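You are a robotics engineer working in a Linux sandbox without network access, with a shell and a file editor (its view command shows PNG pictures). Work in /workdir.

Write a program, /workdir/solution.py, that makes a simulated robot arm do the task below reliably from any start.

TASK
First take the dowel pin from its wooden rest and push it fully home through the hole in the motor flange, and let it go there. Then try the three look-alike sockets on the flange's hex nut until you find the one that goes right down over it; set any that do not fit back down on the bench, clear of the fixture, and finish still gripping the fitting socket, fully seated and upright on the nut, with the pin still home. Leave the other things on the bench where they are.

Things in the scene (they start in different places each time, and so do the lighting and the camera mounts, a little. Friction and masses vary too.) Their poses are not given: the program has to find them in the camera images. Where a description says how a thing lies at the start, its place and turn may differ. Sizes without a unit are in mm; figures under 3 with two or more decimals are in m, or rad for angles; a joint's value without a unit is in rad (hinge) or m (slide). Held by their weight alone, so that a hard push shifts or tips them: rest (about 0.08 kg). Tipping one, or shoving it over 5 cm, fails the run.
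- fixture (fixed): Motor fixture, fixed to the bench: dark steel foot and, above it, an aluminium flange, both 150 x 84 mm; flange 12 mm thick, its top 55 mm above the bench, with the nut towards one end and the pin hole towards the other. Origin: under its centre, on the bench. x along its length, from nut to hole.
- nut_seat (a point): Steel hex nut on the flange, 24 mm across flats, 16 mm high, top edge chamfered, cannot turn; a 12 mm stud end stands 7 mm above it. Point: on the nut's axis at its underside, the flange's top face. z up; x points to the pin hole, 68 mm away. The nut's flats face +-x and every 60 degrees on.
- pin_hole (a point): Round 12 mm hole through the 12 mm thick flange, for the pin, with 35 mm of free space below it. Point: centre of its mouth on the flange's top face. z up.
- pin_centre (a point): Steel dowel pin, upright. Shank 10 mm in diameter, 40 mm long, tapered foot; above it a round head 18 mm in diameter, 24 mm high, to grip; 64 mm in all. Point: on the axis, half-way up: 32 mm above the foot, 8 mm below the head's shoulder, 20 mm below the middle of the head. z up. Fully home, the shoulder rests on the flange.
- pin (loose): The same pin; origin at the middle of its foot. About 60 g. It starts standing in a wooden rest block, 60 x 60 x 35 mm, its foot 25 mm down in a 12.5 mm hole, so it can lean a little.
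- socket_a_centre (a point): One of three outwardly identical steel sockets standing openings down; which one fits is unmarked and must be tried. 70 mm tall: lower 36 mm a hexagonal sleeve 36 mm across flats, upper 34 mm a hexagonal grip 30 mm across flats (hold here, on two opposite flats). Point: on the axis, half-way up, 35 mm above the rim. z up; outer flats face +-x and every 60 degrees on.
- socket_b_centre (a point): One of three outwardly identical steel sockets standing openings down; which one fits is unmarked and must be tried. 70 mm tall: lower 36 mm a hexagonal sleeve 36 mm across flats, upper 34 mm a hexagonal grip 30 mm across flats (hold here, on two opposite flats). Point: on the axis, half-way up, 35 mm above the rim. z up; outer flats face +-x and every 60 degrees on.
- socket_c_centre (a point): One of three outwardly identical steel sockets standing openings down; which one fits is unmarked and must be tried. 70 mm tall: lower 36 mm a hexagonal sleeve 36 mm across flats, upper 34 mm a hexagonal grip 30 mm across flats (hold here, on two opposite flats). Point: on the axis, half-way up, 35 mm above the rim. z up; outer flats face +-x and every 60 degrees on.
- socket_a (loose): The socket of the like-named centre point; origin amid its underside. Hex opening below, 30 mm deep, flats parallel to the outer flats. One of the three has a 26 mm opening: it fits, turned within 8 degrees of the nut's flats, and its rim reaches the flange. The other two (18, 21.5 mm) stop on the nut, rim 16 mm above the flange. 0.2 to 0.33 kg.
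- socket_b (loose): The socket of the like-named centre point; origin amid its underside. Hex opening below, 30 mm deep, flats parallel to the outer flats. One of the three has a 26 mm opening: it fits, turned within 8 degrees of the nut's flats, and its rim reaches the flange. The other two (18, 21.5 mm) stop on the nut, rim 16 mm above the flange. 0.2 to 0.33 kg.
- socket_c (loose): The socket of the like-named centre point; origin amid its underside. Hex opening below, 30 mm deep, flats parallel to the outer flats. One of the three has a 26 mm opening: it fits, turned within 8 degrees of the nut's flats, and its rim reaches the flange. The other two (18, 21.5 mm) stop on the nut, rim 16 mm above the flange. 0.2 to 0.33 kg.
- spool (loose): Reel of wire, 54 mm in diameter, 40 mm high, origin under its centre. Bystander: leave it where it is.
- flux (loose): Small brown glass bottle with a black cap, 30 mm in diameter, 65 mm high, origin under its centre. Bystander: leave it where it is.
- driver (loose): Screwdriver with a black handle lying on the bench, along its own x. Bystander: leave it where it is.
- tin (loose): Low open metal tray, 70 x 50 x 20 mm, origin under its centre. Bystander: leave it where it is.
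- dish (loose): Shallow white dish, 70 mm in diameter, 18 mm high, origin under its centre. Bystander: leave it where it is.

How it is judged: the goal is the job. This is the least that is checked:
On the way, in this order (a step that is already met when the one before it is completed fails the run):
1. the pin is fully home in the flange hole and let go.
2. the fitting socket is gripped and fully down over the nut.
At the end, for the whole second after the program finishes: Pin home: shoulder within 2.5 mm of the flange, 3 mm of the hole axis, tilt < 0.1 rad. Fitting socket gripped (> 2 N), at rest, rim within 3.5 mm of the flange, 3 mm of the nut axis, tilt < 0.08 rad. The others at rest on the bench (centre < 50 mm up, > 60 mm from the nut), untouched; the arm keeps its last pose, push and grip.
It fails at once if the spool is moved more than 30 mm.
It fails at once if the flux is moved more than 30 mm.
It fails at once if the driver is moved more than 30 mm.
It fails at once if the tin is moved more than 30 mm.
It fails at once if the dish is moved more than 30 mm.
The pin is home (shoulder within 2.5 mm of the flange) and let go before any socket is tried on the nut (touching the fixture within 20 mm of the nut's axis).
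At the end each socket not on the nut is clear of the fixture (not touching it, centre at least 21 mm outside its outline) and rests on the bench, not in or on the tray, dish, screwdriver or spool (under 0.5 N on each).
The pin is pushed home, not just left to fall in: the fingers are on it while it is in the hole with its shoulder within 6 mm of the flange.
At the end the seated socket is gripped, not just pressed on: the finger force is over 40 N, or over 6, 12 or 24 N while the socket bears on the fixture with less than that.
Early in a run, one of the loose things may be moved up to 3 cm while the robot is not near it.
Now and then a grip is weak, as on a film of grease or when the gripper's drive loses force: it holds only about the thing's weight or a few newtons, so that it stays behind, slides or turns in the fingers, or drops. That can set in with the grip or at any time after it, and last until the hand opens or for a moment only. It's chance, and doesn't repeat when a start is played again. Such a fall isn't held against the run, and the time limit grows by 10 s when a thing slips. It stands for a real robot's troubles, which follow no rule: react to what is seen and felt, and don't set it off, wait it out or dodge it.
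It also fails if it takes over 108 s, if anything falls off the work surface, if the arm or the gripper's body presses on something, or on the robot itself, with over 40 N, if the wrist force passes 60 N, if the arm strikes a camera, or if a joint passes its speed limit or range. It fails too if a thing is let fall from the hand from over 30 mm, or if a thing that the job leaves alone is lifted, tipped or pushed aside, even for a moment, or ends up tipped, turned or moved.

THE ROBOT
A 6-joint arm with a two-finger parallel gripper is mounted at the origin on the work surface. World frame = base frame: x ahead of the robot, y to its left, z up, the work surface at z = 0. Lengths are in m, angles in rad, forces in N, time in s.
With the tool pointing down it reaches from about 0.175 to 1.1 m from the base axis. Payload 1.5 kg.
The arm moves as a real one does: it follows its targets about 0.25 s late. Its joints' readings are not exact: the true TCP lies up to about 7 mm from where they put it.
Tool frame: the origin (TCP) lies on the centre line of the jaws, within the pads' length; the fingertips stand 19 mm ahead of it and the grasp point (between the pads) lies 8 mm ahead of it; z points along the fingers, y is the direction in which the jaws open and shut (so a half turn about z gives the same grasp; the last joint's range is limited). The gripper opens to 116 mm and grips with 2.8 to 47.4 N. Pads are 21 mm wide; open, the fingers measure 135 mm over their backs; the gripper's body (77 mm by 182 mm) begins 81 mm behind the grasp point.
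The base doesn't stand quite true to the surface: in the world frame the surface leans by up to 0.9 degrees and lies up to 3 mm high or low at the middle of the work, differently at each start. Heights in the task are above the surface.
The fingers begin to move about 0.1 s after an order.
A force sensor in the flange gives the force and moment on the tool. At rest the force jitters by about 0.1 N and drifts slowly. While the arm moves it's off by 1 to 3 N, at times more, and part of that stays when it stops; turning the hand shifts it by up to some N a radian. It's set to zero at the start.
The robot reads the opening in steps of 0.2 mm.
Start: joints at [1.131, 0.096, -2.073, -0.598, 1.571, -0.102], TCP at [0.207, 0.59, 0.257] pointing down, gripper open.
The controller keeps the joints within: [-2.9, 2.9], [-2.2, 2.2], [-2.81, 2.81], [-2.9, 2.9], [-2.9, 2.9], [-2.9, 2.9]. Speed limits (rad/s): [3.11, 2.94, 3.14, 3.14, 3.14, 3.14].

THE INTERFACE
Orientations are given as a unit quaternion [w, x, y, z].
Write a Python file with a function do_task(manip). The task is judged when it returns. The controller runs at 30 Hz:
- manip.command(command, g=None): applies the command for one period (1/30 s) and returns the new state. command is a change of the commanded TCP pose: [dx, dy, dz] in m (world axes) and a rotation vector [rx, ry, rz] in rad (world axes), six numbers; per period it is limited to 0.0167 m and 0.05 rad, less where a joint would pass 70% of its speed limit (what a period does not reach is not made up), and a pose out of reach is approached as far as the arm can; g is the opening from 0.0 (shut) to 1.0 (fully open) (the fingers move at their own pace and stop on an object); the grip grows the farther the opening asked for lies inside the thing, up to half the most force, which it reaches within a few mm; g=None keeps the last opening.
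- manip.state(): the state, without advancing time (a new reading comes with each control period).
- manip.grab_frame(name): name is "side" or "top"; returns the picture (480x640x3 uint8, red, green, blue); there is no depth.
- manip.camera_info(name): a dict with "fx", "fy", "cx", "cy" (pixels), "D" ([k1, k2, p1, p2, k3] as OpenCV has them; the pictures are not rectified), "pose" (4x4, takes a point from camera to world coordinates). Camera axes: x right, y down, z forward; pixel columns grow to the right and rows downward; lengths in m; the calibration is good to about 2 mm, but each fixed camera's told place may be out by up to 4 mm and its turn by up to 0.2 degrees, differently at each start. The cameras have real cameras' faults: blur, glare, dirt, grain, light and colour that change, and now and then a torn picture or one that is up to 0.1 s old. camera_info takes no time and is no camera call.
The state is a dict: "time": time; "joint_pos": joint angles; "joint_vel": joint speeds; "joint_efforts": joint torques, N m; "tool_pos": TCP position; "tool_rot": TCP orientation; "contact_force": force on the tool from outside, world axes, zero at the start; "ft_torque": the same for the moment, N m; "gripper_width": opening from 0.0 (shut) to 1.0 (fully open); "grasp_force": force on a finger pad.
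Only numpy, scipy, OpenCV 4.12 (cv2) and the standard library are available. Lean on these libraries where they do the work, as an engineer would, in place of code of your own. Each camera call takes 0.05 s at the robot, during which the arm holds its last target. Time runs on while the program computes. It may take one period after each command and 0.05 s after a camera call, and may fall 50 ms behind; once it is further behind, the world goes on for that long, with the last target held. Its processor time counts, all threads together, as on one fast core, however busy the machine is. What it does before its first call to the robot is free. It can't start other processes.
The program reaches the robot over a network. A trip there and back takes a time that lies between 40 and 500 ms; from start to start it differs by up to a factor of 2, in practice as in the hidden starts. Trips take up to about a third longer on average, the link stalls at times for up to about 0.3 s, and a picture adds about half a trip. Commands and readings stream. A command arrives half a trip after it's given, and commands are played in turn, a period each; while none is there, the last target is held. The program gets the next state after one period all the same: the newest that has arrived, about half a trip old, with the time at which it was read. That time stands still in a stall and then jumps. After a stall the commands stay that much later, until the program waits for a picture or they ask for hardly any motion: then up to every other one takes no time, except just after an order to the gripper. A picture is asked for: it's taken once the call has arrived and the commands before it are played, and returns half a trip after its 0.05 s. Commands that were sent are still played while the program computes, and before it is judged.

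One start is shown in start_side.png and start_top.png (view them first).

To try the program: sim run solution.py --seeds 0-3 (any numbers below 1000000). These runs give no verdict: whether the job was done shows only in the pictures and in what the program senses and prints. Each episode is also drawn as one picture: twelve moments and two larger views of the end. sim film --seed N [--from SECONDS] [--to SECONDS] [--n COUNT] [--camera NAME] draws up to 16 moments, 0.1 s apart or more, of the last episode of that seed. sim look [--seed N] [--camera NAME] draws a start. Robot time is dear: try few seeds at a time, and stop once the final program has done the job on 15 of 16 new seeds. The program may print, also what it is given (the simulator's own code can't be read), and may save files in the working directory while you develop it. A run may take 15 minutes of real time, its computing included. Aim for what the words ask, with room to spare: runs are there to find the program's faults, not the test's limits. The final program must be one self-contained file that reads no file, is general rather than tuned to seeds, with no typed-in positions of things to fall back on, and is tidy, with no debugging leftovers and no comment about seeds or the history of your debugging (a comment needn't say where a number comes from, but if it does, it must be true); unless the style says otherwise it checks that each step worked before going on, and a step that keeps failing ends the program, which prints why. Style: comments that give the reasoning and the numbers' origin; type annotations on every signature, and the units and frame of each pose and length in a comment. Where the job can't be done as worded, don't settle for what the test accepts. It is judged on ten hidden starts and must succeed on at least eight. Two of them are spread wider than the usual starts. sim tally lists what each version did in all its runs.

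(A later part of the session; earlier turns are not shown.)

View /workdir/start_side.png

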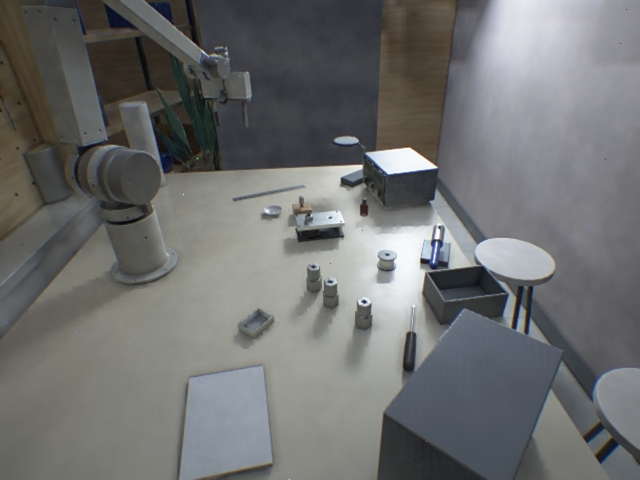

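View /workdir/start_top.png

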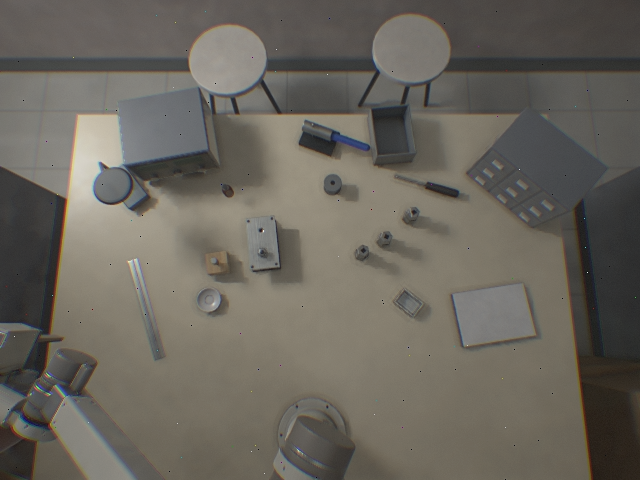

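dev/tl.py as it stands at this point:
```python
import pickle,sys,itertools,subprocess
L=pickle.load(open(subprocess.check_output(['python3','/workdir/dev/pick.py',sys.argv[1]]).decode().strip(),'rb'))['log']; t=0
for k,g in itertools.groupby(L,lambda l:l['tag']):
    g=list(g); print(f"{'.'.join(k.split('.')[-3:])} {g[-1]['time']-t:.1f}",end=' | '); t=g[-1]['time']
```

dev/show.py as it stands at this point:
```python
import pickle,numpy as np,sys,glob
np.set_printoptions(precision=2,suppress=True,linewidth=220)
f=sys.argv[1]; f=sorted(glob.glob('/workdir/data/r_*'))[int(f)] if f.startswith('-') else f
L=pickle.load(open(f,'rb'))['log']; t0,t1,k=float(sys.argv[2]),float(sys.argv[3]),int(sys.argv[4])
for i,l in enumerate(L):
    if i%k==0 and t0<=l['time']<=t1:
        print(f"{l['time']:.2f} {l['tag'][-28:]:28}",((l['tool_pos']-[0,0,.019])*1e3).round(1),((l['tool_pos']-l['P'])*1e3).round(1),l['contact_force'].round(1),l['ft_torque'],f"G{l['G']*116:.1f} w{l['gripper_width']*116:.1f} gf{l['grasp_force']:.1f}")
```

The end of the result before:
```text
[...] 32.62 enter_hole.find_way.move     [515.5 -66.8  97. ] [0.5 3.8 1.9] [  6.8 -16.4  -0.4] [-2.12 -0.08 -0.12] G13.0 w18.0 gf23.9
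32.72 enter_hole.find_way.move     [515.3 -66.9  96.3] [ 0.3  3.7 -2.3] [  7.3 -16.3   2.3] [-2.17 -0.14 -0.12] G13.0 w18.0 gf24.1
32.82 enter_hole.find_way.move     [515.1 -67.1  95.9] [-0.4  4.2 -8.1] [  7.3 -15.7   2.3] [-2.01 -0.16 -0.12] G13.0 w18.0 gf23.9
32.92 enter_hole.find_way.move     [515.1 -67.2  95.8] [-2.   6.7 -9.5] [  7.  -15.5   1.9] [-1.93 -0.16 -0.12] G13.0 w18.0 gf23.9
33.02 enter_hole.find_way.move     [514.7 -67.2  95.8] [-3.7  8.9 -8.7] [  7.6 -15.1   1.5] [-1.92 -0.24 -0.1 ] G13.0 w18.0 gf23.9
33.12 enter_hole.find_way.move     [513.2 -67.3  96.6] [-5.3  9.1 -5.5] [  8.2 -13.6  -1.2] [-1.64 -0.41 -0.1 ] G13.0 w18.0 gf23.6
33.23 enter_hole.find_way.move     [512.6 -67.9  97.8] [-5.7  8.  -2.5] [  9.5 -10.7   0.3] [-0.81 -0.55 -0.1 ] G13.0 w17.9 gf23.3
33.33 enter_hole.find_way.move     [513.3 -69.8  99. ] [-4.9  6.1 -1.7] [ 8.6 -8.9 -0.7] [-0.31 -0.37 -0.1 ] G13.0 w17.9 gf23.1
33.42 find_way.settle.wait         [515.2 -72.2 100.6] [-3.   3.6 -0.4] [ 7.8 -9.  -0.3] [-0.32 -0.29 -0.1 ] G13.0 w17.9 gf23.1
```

```bash
cd /workdir/dev; python3 tl.py 91.59; echo; cd ..; python3 dev/show.py data/r_1799223697.251.pkl 0 17 6
```

```bash
cd /workdir; python3 dev/show.py data/r_1799223697.251.pkl 39 59 6
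```

```text
run.feel_fixture.move 2.8 | feel_fixture.settle.wait 0.6 | run.feel_fixture.wait 0.5 | run.feel_fixture.feel_down 5.6 | run.feel_fixture.wait 0.4 | run.feel_fixture.feel_nut 2.9 | run.feel_fixture.move 1.1 | run.feel_fixture.feel_nut 3.5 | take_pin.travel.move 2.1 | take_pin.settle.wait 0.7 | take_pin.grip.wait 0.6 | take_pin.release.wait 0.3 | take_pin.rotate.move 1.5 | grip_firmly.grip.wait 0.6 | home_pin.take_pin.move 0.8 | enter_hole.travel.move 1.5 | enter_hole.settle.wait 0.3 | enter_hole.find_way.feel_down 2.1 | enter_hole.find_way.sweep 2.8 | enter_hole.find_way.feel_down 2.9 | home_pin.push_pin.feel_down 5.5 | push_pin.release.wait 0.3 | take_socket.travel.move 2.2 | take_socket.settle.wait 0.6 | seat_socket.take_socket.wait 0.5 | take_socket.release.wait 0.3 | take_socket.rotate.move 1.5 | grip_firmly.grip.wait 0.6 | try_socket.travel.move 1.7 | try_socket.settle.wait 0.4 | try_socket.find_way.feel_down 3.8 | try_socket.find_way.sweep 2.1 | put_back.travel.move 1.9 | put_back.settle.wait 0.2 | seat_socket.put_back.feel_down 1.2 | put_back.release.wait 0.3 | take_socket.travel.move 1.7 | take_socket.settle.wait 0.3 | seat_socket.take_socket.wait 0.5 | take_socket.release.wait 0.3 | take_socket.rotate.move 1.5 | grip_firmly.grip.wait 0.6 | try_socket.travel.move 2.1 | try_socket.settle.wait 0.5 | try_socket.find_way.feel_down 3.1 | try_socket.find_way.sweep 1.8 | put_back.travel.move 2.3 | put_back.settle.wait 0.2 | seat_socket.put_back.feel_down 1.3 | put_back.release.wait 0.3 | take_socket.travel.move 1.5 | take_socket.settle.wait 0.4 | seat_socket.take_socket.wait 0.5 | take_socket.release.wait 0.4 | take_socket.rotate.move 1.5 | grip_firmly.grip.wait 0.6 | try_socket.travel.move 2.3 | try_socket.settle.wait 0.5 | try_socket.find_way.feel_down 3.9 | seat_socket.try_socket.feel_down 2.7 | socket_is_down.release.wait 0.4 | try_socket.socket_is_down.wait 0.3 | try_socket.socket_is_down.feel_down 2.1 | socket_is_down.settle.wait 0.0 | grip_firmly.grip.wait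 0.4 | run.seat_socket.wait 0.5 | 
0.78 run.feel_fixture.move        [207.  589.3 237.7] [-0.2  0.3  0.1] [-0.  -0.2 -0.1] [0. 0. 0.] G56.0 w116.1 gf0.0
1.00 run.feel_fixture.move        [207.  589.3 237.7] [-30.7  45.5  13.5] [-0.  -0.   0.1] [-0.   -0.    0.01] G56.0 w116.1 gf0.0
1.20 run.feel_fixture.move        [211.3 586.4 239.5] [-73.8 113.1  36.1] [-1.   1.5 -0. ] [0.1  0.07 0.  ] G56.0 w98.6 gf0.0
1.39 run.feel_fixture.move        [241.7 544.4 227.2] [-86.9 135.5  42.9] [-0.1  1.9 -1.8] [ 0.05  0.04 -0.01] G56.0 w73.7 gf0.0
1.60 run.feel_fixture.move        [286.8 479.5 207.8] [-85.2 135.1  42.5] [-0.9  1.2  0.2] [ 0.03  0.02 -0.01] G56.0 w56.4 gf0.0
1.80 run.feel_fixture.move        [330.7 415.6 188.8] [-84.7 135.6  42.5] [-0.1  1.8 -0.1] [ 0.07  0.04 -0.01] G56.0 w56.0 gf0.0
1.99 run.feel_fixture.move        [372.7 354.1 171.9] [-86.1 138.5  44.7] [-0.6  3.   1.1] [ 0.08  0.03 -0.01] G56.0 w56.0 gf0.0
2.18 run.feel_fixture.move        [415.1 292.8 155.9] [-84.3 137.4  48. ] [-0.6  3.8  0.9] [ 0.11  0.02 -0.03] G56.0 w56.0 gf0.0
2.40 run.feel_fixture.move        [460.2 222.4 133.6] [-39.1  66.9  49.8] [ 0.4  4.2 -1.1] [ 0.13 -0.02 -0.05] G56.0 w56.0 gf0.0
2.60 run.feel_fixture.move        [489.2 171.2 110.6] [-9.  13.9 46.5] [-0.1  3.9  0.2] [ 0.05 -0.06 -0.03] G56.0 w56.0 gf0.0
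2.80 run.feel_fixture.move        [497.8 159.6  89.4] [-0.4  2.4 22.6] [-0.2  4.7  0.4] [ 0.14 -0.02 -0.04] G56.0 w56.0 gf0.0
2.99 feel_fixture.settle.wait     [499.4 158.7  73.7] [1.3 1.5 6.7] [ 0.3  5.4 -0.4] [ 0.14 -0.01 -0.04] G56.0 w56.0 gf0.0
3.20 feel_fixture.settle.wait     [500.  158.4  70.3] [1.8 1.2 3.3] [0.  5.1 0.3] [ 0.15 -0.01 -0.05] G56.0 w56.0 gf0.0
3.39 feel_fixture.settle.wait     [499.5 158.   69.2] [1.3 0.8 2.2] [0.6 5.3 0.1] [ 0.16 -0.02 -0.03] G56.0 w56.0 gf0.0
3.59 run.feel_fixture.wait        [498.5 157.7  68.1] [0.3 0.5 1.1] [0.6 5.1 0.1] [ 0.15 -0.02 -0.04] G56.0 w56.0 gf0.0
3.80 run.feel_fixture.wait        [498.4 157.7  67.9] [0.3 0.4 0.9] [0.3 5.2 0.2] [ 0.15 -0.02 -0.05] G56.0 w56.0 gf0.0
3.97 run.feel_fixture.feel_down   [498.4 157.6  67.9] [0.6 0.9 2. ] [0.5 5.3 0.3] [ 0.15 -0.03 -0.04] G56.0 w56.0 gf0.0
4.20 run.feel_fixture.feel_down   [498.4 157.6  67.8] [0.6 0.9 2. ] [0.4 5.5 0.3] [ 0.16 -0.02 -0.04] G56.0 w56.0 gf0.0
4.40 run.feel_fixture.feel_down   [498.5 157.7  67.8] [0.8 1.  1.9] [0.4 5.3 0.5] [ 0.15 -0.03 -0.05] G56.0 w56.0 gf0.0
4.60 run.feel_fixture.feel_down   [497.7 157.3  66.7] [-0.1  0.7  1.4] [ 0.2  5.4 -0.1] [ 0.16 -0.01 -0.04] G56.0 w56.0 gf0.0
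4.80 run.feel_fixture.feel_down   [497.9 156.9  66.5] [0.1 0.3 1.9] [0.1 5.1 0.2] [ 0.15 -0.01 -0.03] G56.0 w56.0 gf0.0
4.99 run.feel_fixture.feel_down   [497.9 156.9  66.1] [0.1 0.3 1.9] [0.3 5.4 0.3] [ 0.15 -0.02 -0.05] G56.0 w56.0 gf0.0
5.19 run.feel_fixture.feel_down   [497.9 156.9  65.5] [0.1 0.2 1.9] [0.3 5.4 0.1] [ 0.17 -0.01 -0.04] G56.0 w56.0 gf0.0
5.40 run.feel_fixture.feel_down   [498.  156.9  64.9] [0.1 0.2 1.9] [0.2 5.5 0.1] [ 0.16 -0.02 -0.04] G56.0 w56.0 gf0.0
5.59 run.feel_fixture.feel_down   [498.  156.9  64.4] [0.1 0.2 1.9] [0.4 5.5 0.3] [ 0.16 -0.01 -0.04] G56.0 w56.0 gf0.0
5.80 run.feel_fixture.feel_down   [498.  156.9  63.9] [0.2 0.1 1.9] [0.2 5.2 0.2] [ 0.16  0.   -0.04] G56.0 w56.0 gf0.0
6.00 run.feel_fixture.feel_down   [498.1 156.9  63.3] [0.2 0.1 1.9] [0.2 5.3 0.1] [ 0.15 -0.   -0.05] G56.0 w56.0 gf0.0
6.19 run.feel_fixture.feel_down   [498.1 156.9  62.8] [0.2 0.1 1.9] [-0.1  5.2  0.1] [ 0.15 -0.01 -0.04] G56.0 w56.0 gf0.0
6.40 run.feel_fixture.feel_down   [498.1 156.9  62.2] [0.2 0.1 1.9] [0.2 4.9 0.6] [ 0.15 -0.01 -0.04] G56.0 w56.0 gf0.0
6.60 run.feel_fixture.feel_down   [498.1 157.   61.7] [0.2 0.  1.9] [0.1 5.2 0.5] [ 0.15 -0.01 -0.04] G56.0 w56.0 gf0.0
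6.80 run.feel_fixture.feel_down   [498.2 157.   61.2] [0.3 0.  1.9] [0.2 5.2 0.5] [ 0.14 -0.01 -0.03] G56.0 w56.0 gf0.0
7.00 run.feel_fixture.feel_down   [498.2 157.   60.7] [ 0.3 -0.   1.9] [0.2 4.8 0.2] [ 0.14 -0.01 -0.04] G56.0 w56.0 gf0.0
7.20 run.feel_fixture.feel_down   [498.2 157.   60.2] [ 0.4 -0.   1.9] [0.4 4.9 0.5] [ 0.14 -0.   -0.05] G56.0 w56.0 gf0.0
7.40 run.feel_fixture.feel_down   [498.3 157.   59.7] [ 0.4 -0.1  1.9] [0.5 5.  0.5] [ 0.14 -0.01 -0.04] G56.0 w56.0 gf0.0
7.59 run.feel_fixture.feel_down   [498.3 157.   59.2] [ 0.5 -0.1  1.9] [-0.   4.8  0.3] [ 0.14 -0.01 -0.03] G56.0 w56.0 gf0.0
7.79 run.feel_fixture.feel_down   [498.3 157.   58.7] [ 0.5 -0.1  1.9] [0.6 5.2 0.3] [ 0.15 -0.01 -0.05] G56.0 w56.0 gf0.0
8.00 run.feel_fixture.feel_down   [498.4 157.   58.2] [ 0.6 -0.1  1.9] [0.3 5.3 0.1] [ 0.16 -0.02 -0.05] G56.0 w56.0 gf0.0
8.20 run.feel_fixture.feel_down   [498.4 157.   57.8] [ 0.6 -0.1  1.9] [ 0.5  5.2 -0. ] [ 0.15 -0.02 -0.04] G56.0 w56.0 gf0.0
8.40 run.feel_fixture.feel_down   [498.2 157.6  57.3] [0.5 0.5 1.9] [0.1 5.5 0.1] [ 0.16  0.   -0.06] G56.0 w56.0 gf0.0
8.60 run.feel_fixture.feel_down   [498.2 157.7  56.9] [0.5 0.6 1.9] [ 0.3  5.1 -0.1] [ 0.16 -0.02 -0.05] G56.0 w56.0 gf0.0
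8.79 run.feel_fixture.feel_down   [497.5 157.5  56. ] [-0.3  0.5  1.6] [0.2 5.  0.1] [ 0.15 -0.02 -0.05] G56.0 w56.0 gf0.0
9.00 run.feel_fixture.feel_down   [497.5 157.5  55.6] [-0.3  0.6  1.8] [0.4 4.9 0. ] [ 0.15 -0.02 -0.04] G56.0 w56.0 gf0.0
9.20 run.feel_fixture.feel_down   [497.5 157.6  55.1] [-0.3  0.6  1.8] [0.1 5.2 0.6] [ 0.17 -0.01 -0.04] G56.0 w56.0 gf0.0
9.39 run.feel_fixture.feel_down   [497.5 157.6  54.5] [-0.4  0.7  1.9] [0.2 4.8 0.5] [ 0.14  0.   -0.04] G56.0 w56.0 gf0.0
9.59 run.feel_fixture.wait        [497.6 157.6  54.1] [-0.4  0.7 -4.2] [-9.5  3.4 13.8] [-0.37  2.11 -0.13] G56.0 w56.0 gf6.7
9.80 run.feel_fixture.wait        [497.6 157.6  54.1] [-0.4  0.7 -4.2] [-17.3   2.   24.5] [-0.78  3.89 -0.16] G56.0 w56.0 gf12.0
9.99 run.feel_fixture.feel_nut    [497.6 157.6  54.8] [-0.4  0.7 -3.5] [0.1 5.1 0.6] [ 0.15 -0.01 -0.03] G49.0 w56.0 gf0.0
10.19 run.feel_fixture.feel_nut    [497.3 157.5  57.3] [-0.7  0.7 -1.1] [-0.1  5.3  0. ] [ 0.15 -0.01 -0.04] G49.0 w56.0 gf0.0
10.39 run.feel_fixture.feel_nut    [497.4 157.5  58.4] [-0.6  0.7  0.1] [ 0.   5.1 -0.1] [ 0.14 -0.   -0.05] G48.0 w49.2 gf0.0
10.59 run.feel_fixture.feel_nut    [497.3 157.5  58.6] [-0.7  0.7  0.3] [-0.3  5.   0. ] [ 0.15  0.   -0.06] G46.0 w48.8 gf0.0
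10.80 run.feel_fixture.feel_nut    [497.3 157.5  58.6] [-0.7  0.7  0.3] [-0.1  4.9  0.1] [ 0.15  0.   -0.04] G44.5 w47.1 gf0.0
11.00 run.feel_fixture.feel_nut    [497.3 157.5  58.6] [-0.7  0.6  0.3] [ 0.1  5.  -0.2] [ 0.14 -0.   -0.05] G42.6 w45.4 gf0.0
11.19 run.feel_fixture.feel_nut    [497.3 157.5  58.6] [-0.7  0.6  0.3] [-0.1  5.2 -0. ] [ 0.15  0.   -0.04] G40.9 w43.7 gf0.0
11.40 run.feel_fixture.feel_nut    [497.3 157.5  58.6] [-0.7  0.6  0.3] [-0.1  5.2 -0.1] [ 0.15 -0.02 -0.05] G39.2 w42.0 gf0.0
11.60 run.feel_fixture.feel_nut    [497.6 157.6  58.8] [-0.4  0.7  0.5] [-0.2  5.1 -0.2] [ 0.15 -0.   -0.04] G37.5 w40.1 gf0.0
11.80 run.feel_fixture.feel_nut    [498.2 157.7  59.2] [0.3 0.8 0.9] [-0.   5.2  0. ] [ 0.15 -0.02 -0.03] G35.8 w38.4 gf0.0
11.99 run.feel_fixture.feel_nut    [498.3 157.7  59.2] [0.3 0.8 0.9] [ 0.   5.1 -0.2] [ 0.15  0.   -0.04] G34.0 w36.9 gf0.0
12.20 run.feel_fixture.feel_nut    [498.2 157.7  59.2] [0.3 0.8 0.9] [ 0.1  5.2 -0. ] [ 0.14 -0.03 -0.04] G32.3 w35.0 gf0.0
12.39 run.feel_fixture.feel_nut    [498.2 157.7  59.2] [0.3 0.8 0.9] [ 0.1  5.2 -0.1] [ 0.15 -0.01 -0.04] G30.7 w33.2 gf0.0
12.59 run.feel_fixture.feel_nut    [498.2 157.7  59.2] [0.3 0.8 0.9] [0.2 5.2 0.1] [ 0.15 -0.01 -0.04] G28.8 w31.5 gf0.0
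12.80 run.feel_fixture.feel_nut    [498.3 157.6  59.2] [0.3 0.7 0.9] [ 0.2  2.5 -0.1] [-0.39 -0.05 -0.07] G27.2 w29.8 gf1.3
13.00 run.feel_fixture.move        [498.4 156.8  59.2] [0.4 0.3 0.8] [-1.8  1.1  3.2] [-0.78  0.36 -0.1 ] G56.0 w28.1 gf2.0
13.20 run.feel_fixture.move        [498.4 156.8  59.2] [0.3 1.  0.8] [0.2 5.5 0. ] [ 0.16  0.01 -0.04] G56.0 w38.6 gf0.0
13.39 run.feel_fixture.move        [498.4 156.8  59.2] [0.3 1.7 0.8] [-0.6  5.3 -0.1] [ 0.14 -0.   -0.03] G56.0 w55.3 gf0.0
13.60 run.feel_fixture.move        [498.5 156.4  59.2] [0.3 2.  0.8] [-1.   3.5 -0.2] [ 0.1   0.01 -0.03] G56.0 w56.0 gf0.0
13.79 run.feel_fixture.move        [498.8 155.7  59.2] [0.5 1.5 0.8] [-0.8  1.6 -0.3] [ 0.07  0.01 -0.02] G56.0 w56.0 gf0.0
13.99 run.feel_fixture.feel_nut    [499.  155.1  59.2] [0.7 0.8 0.8] [-0.2  1.5  0.2] [0.03 0.   0.01] G49.0 w56.0 gf0.0
14.20 run.feel_fixture.feel_nut    [499.  154.8  59.2] [0.8 0.5 0.8] [-0.3  0.4  0. ] [ 0.03  0.01 -0.01] G49.0 w56.0 gf0.0
14.40 run.feel_fixture.feel_nut    [499.3 154.9  59.7] [1.  0.6 1.4] [ 0.1  0.7 -0.3] [ 0.03  0.01 -0.  ] G48.0 w49.2 gf0.0
14.59 run.feel_fixture.feel_nut    [499.3 154.9  59.7] [1.  0.6 1.4] [-0.2  0.7 -0.3] [0.03 0.01 0.01] G46.0 w48.8 gf0.0
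14.78 run.feel_fixture.feel_nut    [499.3 154.9  59.7] [1.  0.5 1.4] [ 0.   0.7 -0.1] [ 0.02  0.   -0.01] G44.5 w47.3 gf0.0
14.98 run.feel_fixture.feel_nut    [499.3 154.9  59.7] [1.  0.6 1.4] [ 0.2  0.7 -0.1] [0.02 0.01 0.01] G42.8 w45.6 gf0.0
15.19 run.feel_fixture.feel_nut    [499.3 154.9  59.7] [1.  0.6 1.4] [ 0.   0.6 -0.3] [0.02 0.01 0.01] G41.1 w43.7 gf0.0
15.39 run.feel_fixture.feel_nut    [499.3 154.9  59.7] [1.  0.6 1.4] [0.2 0.7 0. ] [ 0.03  0.01 -0.  ] G39.4 w42.0 gf0.0
15.59 run.feel_fixture.feel_nut    [499.3 154.9  59.7] [1.  0.6 1.4] [-0.   0.8 -0.2] [ 0.02  0.01 -0.  ] G37.5 w40.3 gf0.0
15.79 run.feel_fixture.feel_nut    [498.6 154.7  59.3] [0.3 0.4 1. ] [-0.3  0.7  0.3] [0.02 0.01 0.  ] G35.9 w38.6 gf0.0
15.99 run.feel_fixture.feel_nut    [498.2 154.7  59.1] [-0.   0.4  0.8] [-0.   0.7  0.1] [ 0.01  0.01 -0.01] G34.2 w36.9 gf0.0
16.20 run.feel_fixture.feel_nut    [498.2 154.7  59.1] [-0.   0.4  0.8] [-0.2  0.6  0.1] [0.02 0.01 0.  ] G32.4 w35.0 gf0.0
16.40 run.feel_fixture.feel_nut    [498.2 154.7  59.1] [-0.   0.4  0.8] [0.  0.7 0.5] [0.03 0.   0.  ] G30.7 w33.4 gf0.0
16.59 run.feel_fixture.feel_nut    [498.2 154.7  59.1] [-0.   0.4  0.8] [-0.   0.6  0.1] [ 0.01 -0.    0.01] G28.9 w31.7 gf0.0
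16.80 run.feel_fixture.feel_nut    [498.2 154.7  59.1] [-0.   0.4  0.8] [-0.1  0.5  0.1] [ 0.02  0.   -0.  ] G27.3 w30.0 gf0.0
17.00 run.feel_fixture.feel_nut    [498.2 154.7  59.1] [-0.   0.4  0.8] [-0.2  0.8  0.2] [0.01 0.   0.01] G25.5 w28.1 gf0.0
```

```text
39.14 home_pin.push_pin.feel_down  [559.9 129.8  63.4] [1. 0. 3.] [ 2.  -3.3  6.3] [-1.7  -0.48 -0.05] G13.0 w17.5 gf23.7
39.34 push_pin.release.wait        [560.4 129.9  63.2] [1.5 0.1 0.8] [-0.3 -3.9 11.9] [-1.8   0.02 -0.04] G42.0 w17.5 gf23.7
39.55 push_pin.release.wait        [560.7 129.9  63.2] [1.8 0.1 0.8] [-1.7 -4.3 15. ] [-1.84  0.28 -0.06] G42.0 w17.5 gf23.7
40.35 take_socket.travel.move      [557.6 130.7  61.3] [-1.3  0.9 -6.4] [-0.2  4.7  0.1] [ 0.13 -0.   -0.03] G52.0 w42.0 gf0.0
40.55 take_socket.travel.move      [558.  130.6  62.5] [  5.    8.4 -35.2] [-0.2  4.5  0. ] [ 0.14 -0.01 -0.04] G52.0 w44.8 gf0.0
40.76 take_socket.travel.move      [556.4 130.4  71.3] [ 55.9  75.7 -24.4] [ 0.2  4.7 -0.7] [ 0.13 -0.01 -0.05] G52.0 w51.9 gf0.0
40.96 take_socket.travel.move      [551.7 115.5  97.5] [101.  124.8   2.2] [1.5 6.2 0.3] [ 0.23 -0.1  -0.04] G52.0 w52.1 gf0.0
41.15 take_socket.travel.move      [509.5  61.8  99.2] [ 97.  120.1   9.2] [-1.3  4.7 -0.8] [ 0.14  0.01 -0.04] G52.0 w52.1 gf0.0
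41.35 take_socket.travel.move      [462.2  -1.4  99.3] [43.4 48.9 36.4] [1.  2.  1.2] [ 0.08  0.01 -0.03] G52.0 w52.1 gf0.0
41.55 take_socket.travel.move      [430.1 -42.3  92.2] [11.2  7.9 51.3] [-1.1  2.6  0.9] [ 0.03  0.06 -0.01] G52.0 w52.1 gf0.0
41.75 take_socket.travel.move      [425.3 -48.7  72.3] [ 6.4  1.5 30.5] [-1.4  4.   0.9] [ 0.09  0.03 -0.02] G52.0 w52.1 gf0.0
41.95 take_socket.settle.wait      [423.1 -48.9  52. ] [4.2 1.3 9.7] [-0.5  3.4  0.3] [ 0.1   0.01 -0.02] G52.0 w52.1 gf0.0
42.16 take_socket.settle.wait      [420.8 -49.4  45.8] [1.9 0.8 3.5] [-0.6  3.   0.3] [ 0.1   0.02 -0.02] G52.0 w52.1 gf0.0
42.35 take_socket.settle.wait      [419.9 -49.8  44.4] [1.  0.4 2.1] [-0.4  3.1  0.6] [ 0.1   0.01 -0.02] G52.0 w52.1 gf0.0
42.55 seat_socket.take_socket.wait [419.3 -49.9  43.5] [0.4 0.3 1.2] [-0.3  3.2  0.3] [ 0.09  0.01 -0.01] G34.6 w52.1 gf0.0
42.76 seat_socket.take_socket.wait [419.1 -49.9  43.2] [0.2 0.3 0.9] [-0.2  3.1  0.4] [ 0.1   0.   -0.01] G34.6 w40.8 gf0.0
42.96 take_socket.release.wait     [419.1 -49.8  43.1] [0.1 0.4 0.8] [-0.6  3.5  0.6] [ 0.18  0.06 -0.02] G52.0 w34.8 gf0.2
43.16 take_socket.release.wait     [419.  -49.8  43.1] [0.1 0.3 0.8] [-0.3  3.   0.5] [ 0.09  0.01 -0.04] G52.0 w35.5 gf0.0
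43.36 take_socket.rotate.move      [419.  -49.8  43.1] [0.1 0.3 0.8] [-0.3  3.2  0.1] [ 0.09 -0.01 -0.02] G52.0 w51.3 gf0.0
43.55 take_socket.rotate.move      [419.  -49.8  43.1] [0.1 0.3 0.8] [-0.   3.1  0.2] [ 0.09  0.01 -0.02] G52.0 w52.1 gf0.0
43.75 take_socket.rotate.move      [419.  -49.8  43.1] [0.1 0.3 0.8] [ 0.6  3.5 -0. ] [ 0.11  0.01 -0.02] G52.0 w52.1 gf0.0
43.95 take_socket.rotate.move      [419.  -49.8  43.1] [0.1 0.3 0.8] [0.7 5.  0. ] [ 0.14 -0.01 -0.04] G52.0 w52.1 gf0.0
44.15 take_socket.rotate.move      [419.  -49.8  43.1] [0.1 0.3 0.8] [1.7 5.6 0.2] [ 0.19 -0.04 -0.05] G52.0 w52.1 gf0.0
44.36 take_socket.rotate.move      [419.  -49.8  43.1] [0.1 0.3 0.8] [1.6 6.5 0.1] [ 0.2  -0.07 -0.07] G52.0 w52.1 gf0.0
44.56 take_socket.rotate.move      [419.  -49.8  43.1] [0.1 0.3 0.8] [2.2 7.  0.3] [ 0.22 -0.08 -0.1 ] G52.0 w52.1 gf0.0
44.76 grip_firmly.grip.wait        [419.  -49.8  43.1] [0.1 0.3 0.8] [ 4.   7.3 -0. ] [ 0.2  -0.14 -0.09] G25.0 w52.1 gf0.0
44.95 grip_firmly.grip.wait        [419.  -49.8  43.1] [0.1 0.3 0.8] [ 4.1  7.9 -0.3] [ 0.21 -0.15 -0.11] G25.0 w52.1 gf0.0
45.16 grip_firmly.grip.wait        [419.  -49.8  43.1] [0.1 0.3 0.8] [ 4.7  7.6 -0.1] [ 0.2  -0.15 -0.1 ] G25.0 w32.5 gf0.0
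45.35 try_socket.travel.move       [419.1 -49.9  43.1] [ 0.2  0.3 -1.6] [ 4.2  7.  -2. ] [ 0.18 -0.12 -0.1 ] G25.0 w30.0 gf23.6
45.55 try_socket.travel.move       [419.1 -49.9  43.1] [  0.2   0.3 -32.6] [ 4.6  6.9 -2. ] [ 0.18 -0.12 -0.1 ] G25.0 w30.0 gf23.6
45.76 try_socket.travel.move       [417.5 -49.4  47. ] [ -1.4   0.8 -59.3] [ 4.7  7.4 -4.2] [ 0.22 -0.12 -0.1 ] G25.0 w30.0 gf23.6
45.94 try_socket.travel.move       [416.3 -49.1  69.1] [ -3.1  -0.1 -66.7] [ 4.6  7.6 -2. ] [ 0.2  -0.16 -0.1 ] G25.0 w30.0 gf23.6
46.16 try_socket.travel.move       [413.4 -48.3  98.6] [-29.4 -60.1 -42.8] [ 3.6  6.9 -2.8] [ 0.2  -0.13 -0.08] G25.0 w30.0 gf23.6
46.36 try_socket.travel.move       [418.1 -42.6 125.6] [ -55.3 -134.3  -13.7] [ 2.9  4.7 -2.1] [-0.01 -0.06 -0.09] G25.0 w30.0 gf23.6
46.55 try_socket.travel.move       [439.9   5.4 136.9] [ -59.6 -154.    -0.1] [ 4.   7.4 -1.3] [ 0.14 -0.12 -0.08] G25.0 w30.0 gf23.6
46.75 try_socket.travel.move       [468.2  75.8 138. ] [-29.9 -80.1  18.7] [ 4.5  8.3 -2.7] [ 0.18 -0.14 -0.09] G25.0 w30.0 gf23.6
46.96 try_socket.travel.move       [489.9 135.4 132.3] [ -7.8 -19.2  10. ] [ 5.3  8.6 -2.2] [ 0.37 -0.21 -0.1 ] G25.0 w30.0 gf23.6
47.15 try_socket.settle.wait       [493.2 148.9 121.9] [-4.5 -5.7 -0.4] [ 3.7  7.  -2.9] [ 0.2  -0.11 -0.09] G25.0 w30.0 gf23.6
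47.35 try_socket.settle.wait       [496.8 152.6 123.2] [-0.8 -2.   0.9] [ 3.8  7.2 -2.5] [ 0.2  -0.13 -0.09] G25.0 w30.0 gf23.6
47.55 ry_socket.find_way.feel_down [497.6 154.3 123.4] [-0.1 -0.4  2.2] [ 3.6  6.9 -2.7] [ 0.19 -0.12 -0.08] G25.0 w30.0 gf23.6
47.74 ry_socket.find_way.feel_down [497.7 154.9 123. ] [-0.   0.3  3. ] [ 4.1  6.8 -2.5] [ 0.19 -0.11 -0.09] G25.0 w30.0 gf23.6
47.95 ry_socket.find_way.feel_down [497.9 155.2 122.1] [0.1 0.6 2.9] [ 3.9  7.5 -2.4] [ 0.2  -0.1  -0.08] G25.0 w30.0 gf23.6
48.16 ry_socket.find_way.feel_down [498.1 155.3 121.2] [0.4 0.7 2.9] [ 4.   7.4 -2.5] [ 0.25 -0.12 -0.08] G25.0 w30.0 gf23.6
48.35 ry_socket.find_way.feel_down [498.4 155.2 120.5] [0.7 0.7 2.9] [ 3.8  7.3 -2.7] [ 0.2  -0.11 -0.09] G25.0 w30.0 gf23.6
48.55 ry_socket.find_way.feel_down [498.7 155.3 119.8] [1.1 0.9 3. ] [ 4.3  7.4 -2.4] [ 0.2  -0.13 -0.09] G25.0 w30.0 gf23.6
48.75 ry_socket.find_way.feel_down [498.9 155.3 119.3] [1.4 1.  3. ] [ 4.2  7.4 -2.5] [ 0.2  -0.11 -0.1 ] G25.0 w30.0 gf23.6
48.95 ry_socket.find_way.feel_down [499.2 155.3 118.8] [1.8 1.1 3. ] [ 4.2  7.3 -2.2] [ 0.22 -0.11 -0.11] G25.0 w30.0 gf23.6
49.15 ry_socket.find_way.feel_down [499.4 155.3 118.5] [2.1 1.1 3. ] [ 3.9  7.6 -2.2] [ 0.2  -0.11 -0.1 ] G25.0 w30.0 gf23.6
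49.36 ry_socket.find_way.feel_down [498.3 155.1 117.3] [1.2 1.  2.6] [ 4.2  7.3 -2.2] [ 0.2  -0.12 -0.09] G25.0 w30.0 gf23.6
49.56 ry_socket.find_way.feel_down [497.5 155.  116.4] [0.4 0.9 3. ] [ 4.7  7.4 -2. ] [ 0.2  -0.12 -0.1 ] G25.0 w30.0 gf23.6
49.74 ry_socket.find_way.feel_down [497.3 154.9 115.6] [0.1 0.9 3. ] [ 4.7  7.3 -2.2] [ 0.21 -0.12 -0.08] G25.0 w30.0 gf23.6
49.94 ry_socket.find_way.feel_down [497.1 154.9 114.4] [-0.1  0.9  3. ] [ 4.3  7.3 -2.2] [ 0.21 -0.13 -0.09] G25.0 w30.0 gf23.6
50.15 ry_socket.find_way.feel_down [497.2 154.9 113.6] [-0.1  1.   3. ] [ 4.3  7.1 -2.3] [ 0.2  -0.11 -0.08] G25.0 w30.0 gf23.6
50.35 ry_socket.find_way.feel_down [497.2 154.9 112.5] [-0.2  1.   2.9] [ 3.8  7.4 -2.5] [ 0.21 -0.1  -0.09] G25.0 w30.0 gf23.6
50.55 ry_socket.find_way.feel_down [497.6 155.  111.7] [0.1 1.1 3. ] [ 3.8  7.2 -0.7] [ 0.19 -0.07 -0.11] G25.0 w30.0 gf23.6
50.75 ry_socket.find_way.feel_down [498.  154.6 110.9] [0.5 0.8 2.9] [ 5.4  7.3 -1.1] [ 0.24 -0.47 -0.09] G25.0 w29.8 gf23.6
50.94 ry_socket.find_way.feel_down [498.4 154.4 110.4] [0.9 0.5 3. ] [5.1 8.2 2. ] [ 0.46 -0.4  -0.1 ] G25.0 w29.8 gf23.6
51.15 ry_socket.find_way.feel_down [498.8 154.4 110. ] [1.3 0.5 3. ] [ 1.8  6.5 10. ] [ 0.02  0.53 -0.09] G25.0 w30.0 gf23.6
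51.34 try_socket.find_way.sweep    [499.1 154.3 109.9] [1.4 1.1 2.9] [-1.8  5.  15.8] [-0.43  1.41 -0.1 ] G25.0 w30.0 gf23.7
51.55 try_socket.find_way.sweep    [499.2 154.2 109.8] [1.3 2.  2.8] [-3.5  4.6 19.2] [-0.55  1.91 -0.14] G25.0 w30.0 gf23.8
51.76 try_socket.find_way.sweep    [499.5 153.9 109.7] [ 2.8 -2.8  2.8] [-2.8  6.6 17.8] [ 0.    1.71 -0.15] G25.0 w30.0 gf23.7
51.95 try_socket.find_way.sweep    [499.7 153.4 109.7] [ 3.3 -4.2  2.8] [-1.8  7.3 17.3] [ 0.05  1.47 -0.04] G25.0 w30.0 gf23.7
52.15 try_socket.find_way.sweep    [499.7 153.3 109.7] [ 3.6 -5.2  2.7] [-2.8  5.5 17.8] [-0.34  1.71 -0.02] G25.0 w30.0 gf23.8
52.35 try_socket.find_way.sweep    [499.5 153.7 109.7] [ 3.8 -5.8  2.7] [-3.3  2.4 18.9] [-1.12  1.91 -0.04] G25.0 w30.0 gf23.8
52.56 try_socket.find_way.sweep    [499.3 154.3 109.7] [ 3.9 -6.1  2.7] [-3.8  0.8 18.9] [-1.49  1.91 -0.17] G25.0 w30.0 gf23.9
52.74 try_socket.find_way.sweep    [499.1 154.8 109.7] [ 4.  -6.6  2.7] [-3.4 -0.6 19.2] [-1.91  1.84 -0.17] G25.0 w30.0 gf23.9
52.95 try_socket.find_way.sweep    [499.  155.1 109.7] [ 4.1 -7.2  2.7] [-2.6 -2.8 19. ] [-2.46  1.63 -0.1 ] G25.0 w30.0 gf23.9
53.16 try_socket.find_way.sweep    [498.8 155.6 109.7] [ 4.2 -7.7  2.7] [-2.4 -4.7 18.8] [-2.89  1.69 -0.09] G25.0 w30.0 gf24.0
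53.36 try_socket.find_way.sweep    [498.4 156.6 109.6] [ 4.1 -7.7  2.7] [-3.3 -4.5 18.6] [-2.87  1.86 -0.11] G25.0 w30.0 gf24.0
53.56 put_back.travel.move         [498.1 157.6 109.6] [  1.5   0.8 -12.4] [-3.8 -4.4 17.1] [-2.76  1.89 -0.19] G25.0 w30.0 gf24.1
53.76 put_back.travel.move         [498.1 157.6 109.6] [ 13.2  32.1 -33.8] [-3.9 -2.3 17.3] [-2.43  1.98 -0.21] G25.0 w30.0 gf24.1
53.96 put_back.travel.move         [492.8 154.9 119.4] [ 39.8 114.6 -19.9] [ 4.3  8.6 -3.7] [ 0.34 -0.08 -0.11] G25.0 w30.0 gf23.6
54.16 put_back.travel.move         [485. 117. 139.] [ 60.  151.3  -0.3] [ 4.5  8.6 -2.4] [ 0.33 -0.19 -0.09] G25.0 w30.0 gf23.6
54.36 put_back.travel.move         [458.3  45.2 139.7] [ 42.2 103.4  16.8] [ 4.1  7.9 -3.1] [ 0.22 -0.13 -0.09] G25.0 w30.0 gf23.6
54.55 put_back.travel.move         [433.5 -20.9 138.4] [14.7 30.  41.8] [ 4.3  5.9 -1.5] [ 0.03 -0.13 -0.1 ] G25.0 w30.0 gf23.6
54.75 put_back.travel.move         [421.9 -47.7 125.1] [ 3.1  3.3 52.6] [ 4.1  7.7 -1.5] [ 0.15 -0.1  -0.1 ] G25.0 w30.0 gf23.6
54.95 put_back.travel.move         [419.8 -50.1 101.5] [ 1.   0.9 52.5] [ 3.8  7.3 -1.7] [ 0.21 -0.12 -0.09] G25.0 w30.0 gf23.6
55.16 put_back.travel.move         [419.5 -50.4  76.5] [ 0.7  0.5 31.8] [ 4.9  7.5 -2.2] [ 0.21 -0.13 -0.1 ] G25.0 w30.0 gf23.6
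55.35 put_back.settle.wait         [418.7 -50.3  55.4] [-0.1  0.7  9.1] [ 3.8  7.5 -2.4] [ 0.22 -0.13 -0.1 ] G25.0 w30.0 gf23.6
55.56 at_socket.put_back.feel_down [418.8 -50.4  48.4] [-0.   0.5  2.3] [ 4.4  7.3 -2.5] [ 0.2  -0.12 -0.09] G25.0 w30.0 gf23.6
55.74 at_socket.put_back.feel_down [419.5 -50.6  48.4] [0.7 0.3 3. ] [ 4.4  7.1 -2.4] [ 0.21 -0.13 -0.1 ] G25.0 w30.0 gf23.6
55.95 at_socket.put_back.feel_down [419.3 -50.6  47.3] [0.5 0.2 2.8] [ 4.5  7.3 -2. ] [ 0.21 -0.13 -0.1 ] G25.0 w30.0 gf23.6
56.15 at_socket.put_back.feel_down [419.2 -50.6  46.3] [0.4 0.2 2.9] [ 4.8  7.4 -2.3] [ 0.22 -0.14 -0.1 ] G25.0 w30.0 gf23.6
56.36 at_socket.put_back.feel_down [419.2 -50.6  45.4] [0.4 0.2 2.9] [ 4.8  7.6 -2.3] [ 0.22 -0.13 -0.09] G25.0 w30.0 gf23.6
56.56 at_socket.put_back.feel_down [418.5 -50.4  44.1] [-0.3  0.3  2.7] [ 4.4  7.2 -2.3] [ 0.2  -0.12 -0.11] G25.0 w30.0 gf23.6
56.75 put_back.release.wait        [418.8 -50.5  43.4] [-0.1  0.2  0.8] [3.8 6.7 2.5] [ 0.23  0.09 -0.07] G46.0 w30.0 gf23.6
56.96 put_back.release.wait        [419.6 -50.7  43.2] [ 0.8 -0.   0.5] [ 3.1  6.3 11.1] [ 0.11  0.35 -0.07] G46.0 w29.8 gf23.6
57.16 take_socket.travel.move      [419.4 -50.6  43. ] [ 0.6  0.1 -5. ] [4.4 7.1 0.5] [ 0.22 -0.14 -0.09] G52.0 w44.8 gf0.0
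57.36 take_socket.travel.move      [418.1 -50.3  42. ] [ -0.8   0.4 -39.5] [ 4.7  7.1 -0.1] [ 0.19 -0.14 -0.09] G52.0 w49.2 gf0.0
57.56 take_socket.travel.move      [416.6 -49.9  50.9] [-18.6  28.9 -48.5] [ 4.8  7.6 -1.4] [ 0.2  -0.16 -0.1 ] G52.0 w52.1 gf0.0
57.75 take_socket.travel.move      [415.9 -50.4  75. ] [-65.1 107.1 -20.3] [ 4.3  8.2 -0.1] [ 0.27 -0.11 -0.1 ] G52.0 w52.1 gf0.0
57.96 take_socket.travel.move      [438.2 -83.4  93.9] [-83.  142.9  -1.3] [4.9 7.3 0.4] [ 0.28 -0.11 -0.1 ] G52.0 w52.1 gf0.0
58.16 take_socket.travel.move      [ 477.2 -146.8   97.2] [-56.1 100.3  18.7] [ 4.5  6.9 -0.6] [ 0.22 -0.15 -0.1 ] G52.0 w52.1 gf0.0
58.36 take_socket.travel.move      [ 514.5 -210.4   96.3] [-15.1  30.3  44.1] [ 6.8  5.7 -0.6] [ 0.12 -0.21 -0.1 ] G52.0 w52.1 gf0.0
58.54 take_socket.travel.move      [ 525.6 -233.7   81. ] [-4.   6.9 41.9] [5.4 6.8 0.9] [ 0.17 -0.18 -0.11] G52.0 w52.1 gf0.0
58.76 take_socket.settle.wait      [ 526.9 -237.1   55.8] [-2.7  3.6 13.5] [ 5.6  6.9 -0.3] [ 0.22 -0.16 -0.1 ] G52.0 w52.1 gf0.0
58.96 take_socket.settle.wait      [ 528.5 -238.8   44. ] [-1.1  1.8  1.7] [ 5.4  7.  -0.1] [ 0.21 -0.16 -0.11] G52.0 w52.1 gf0.0
```

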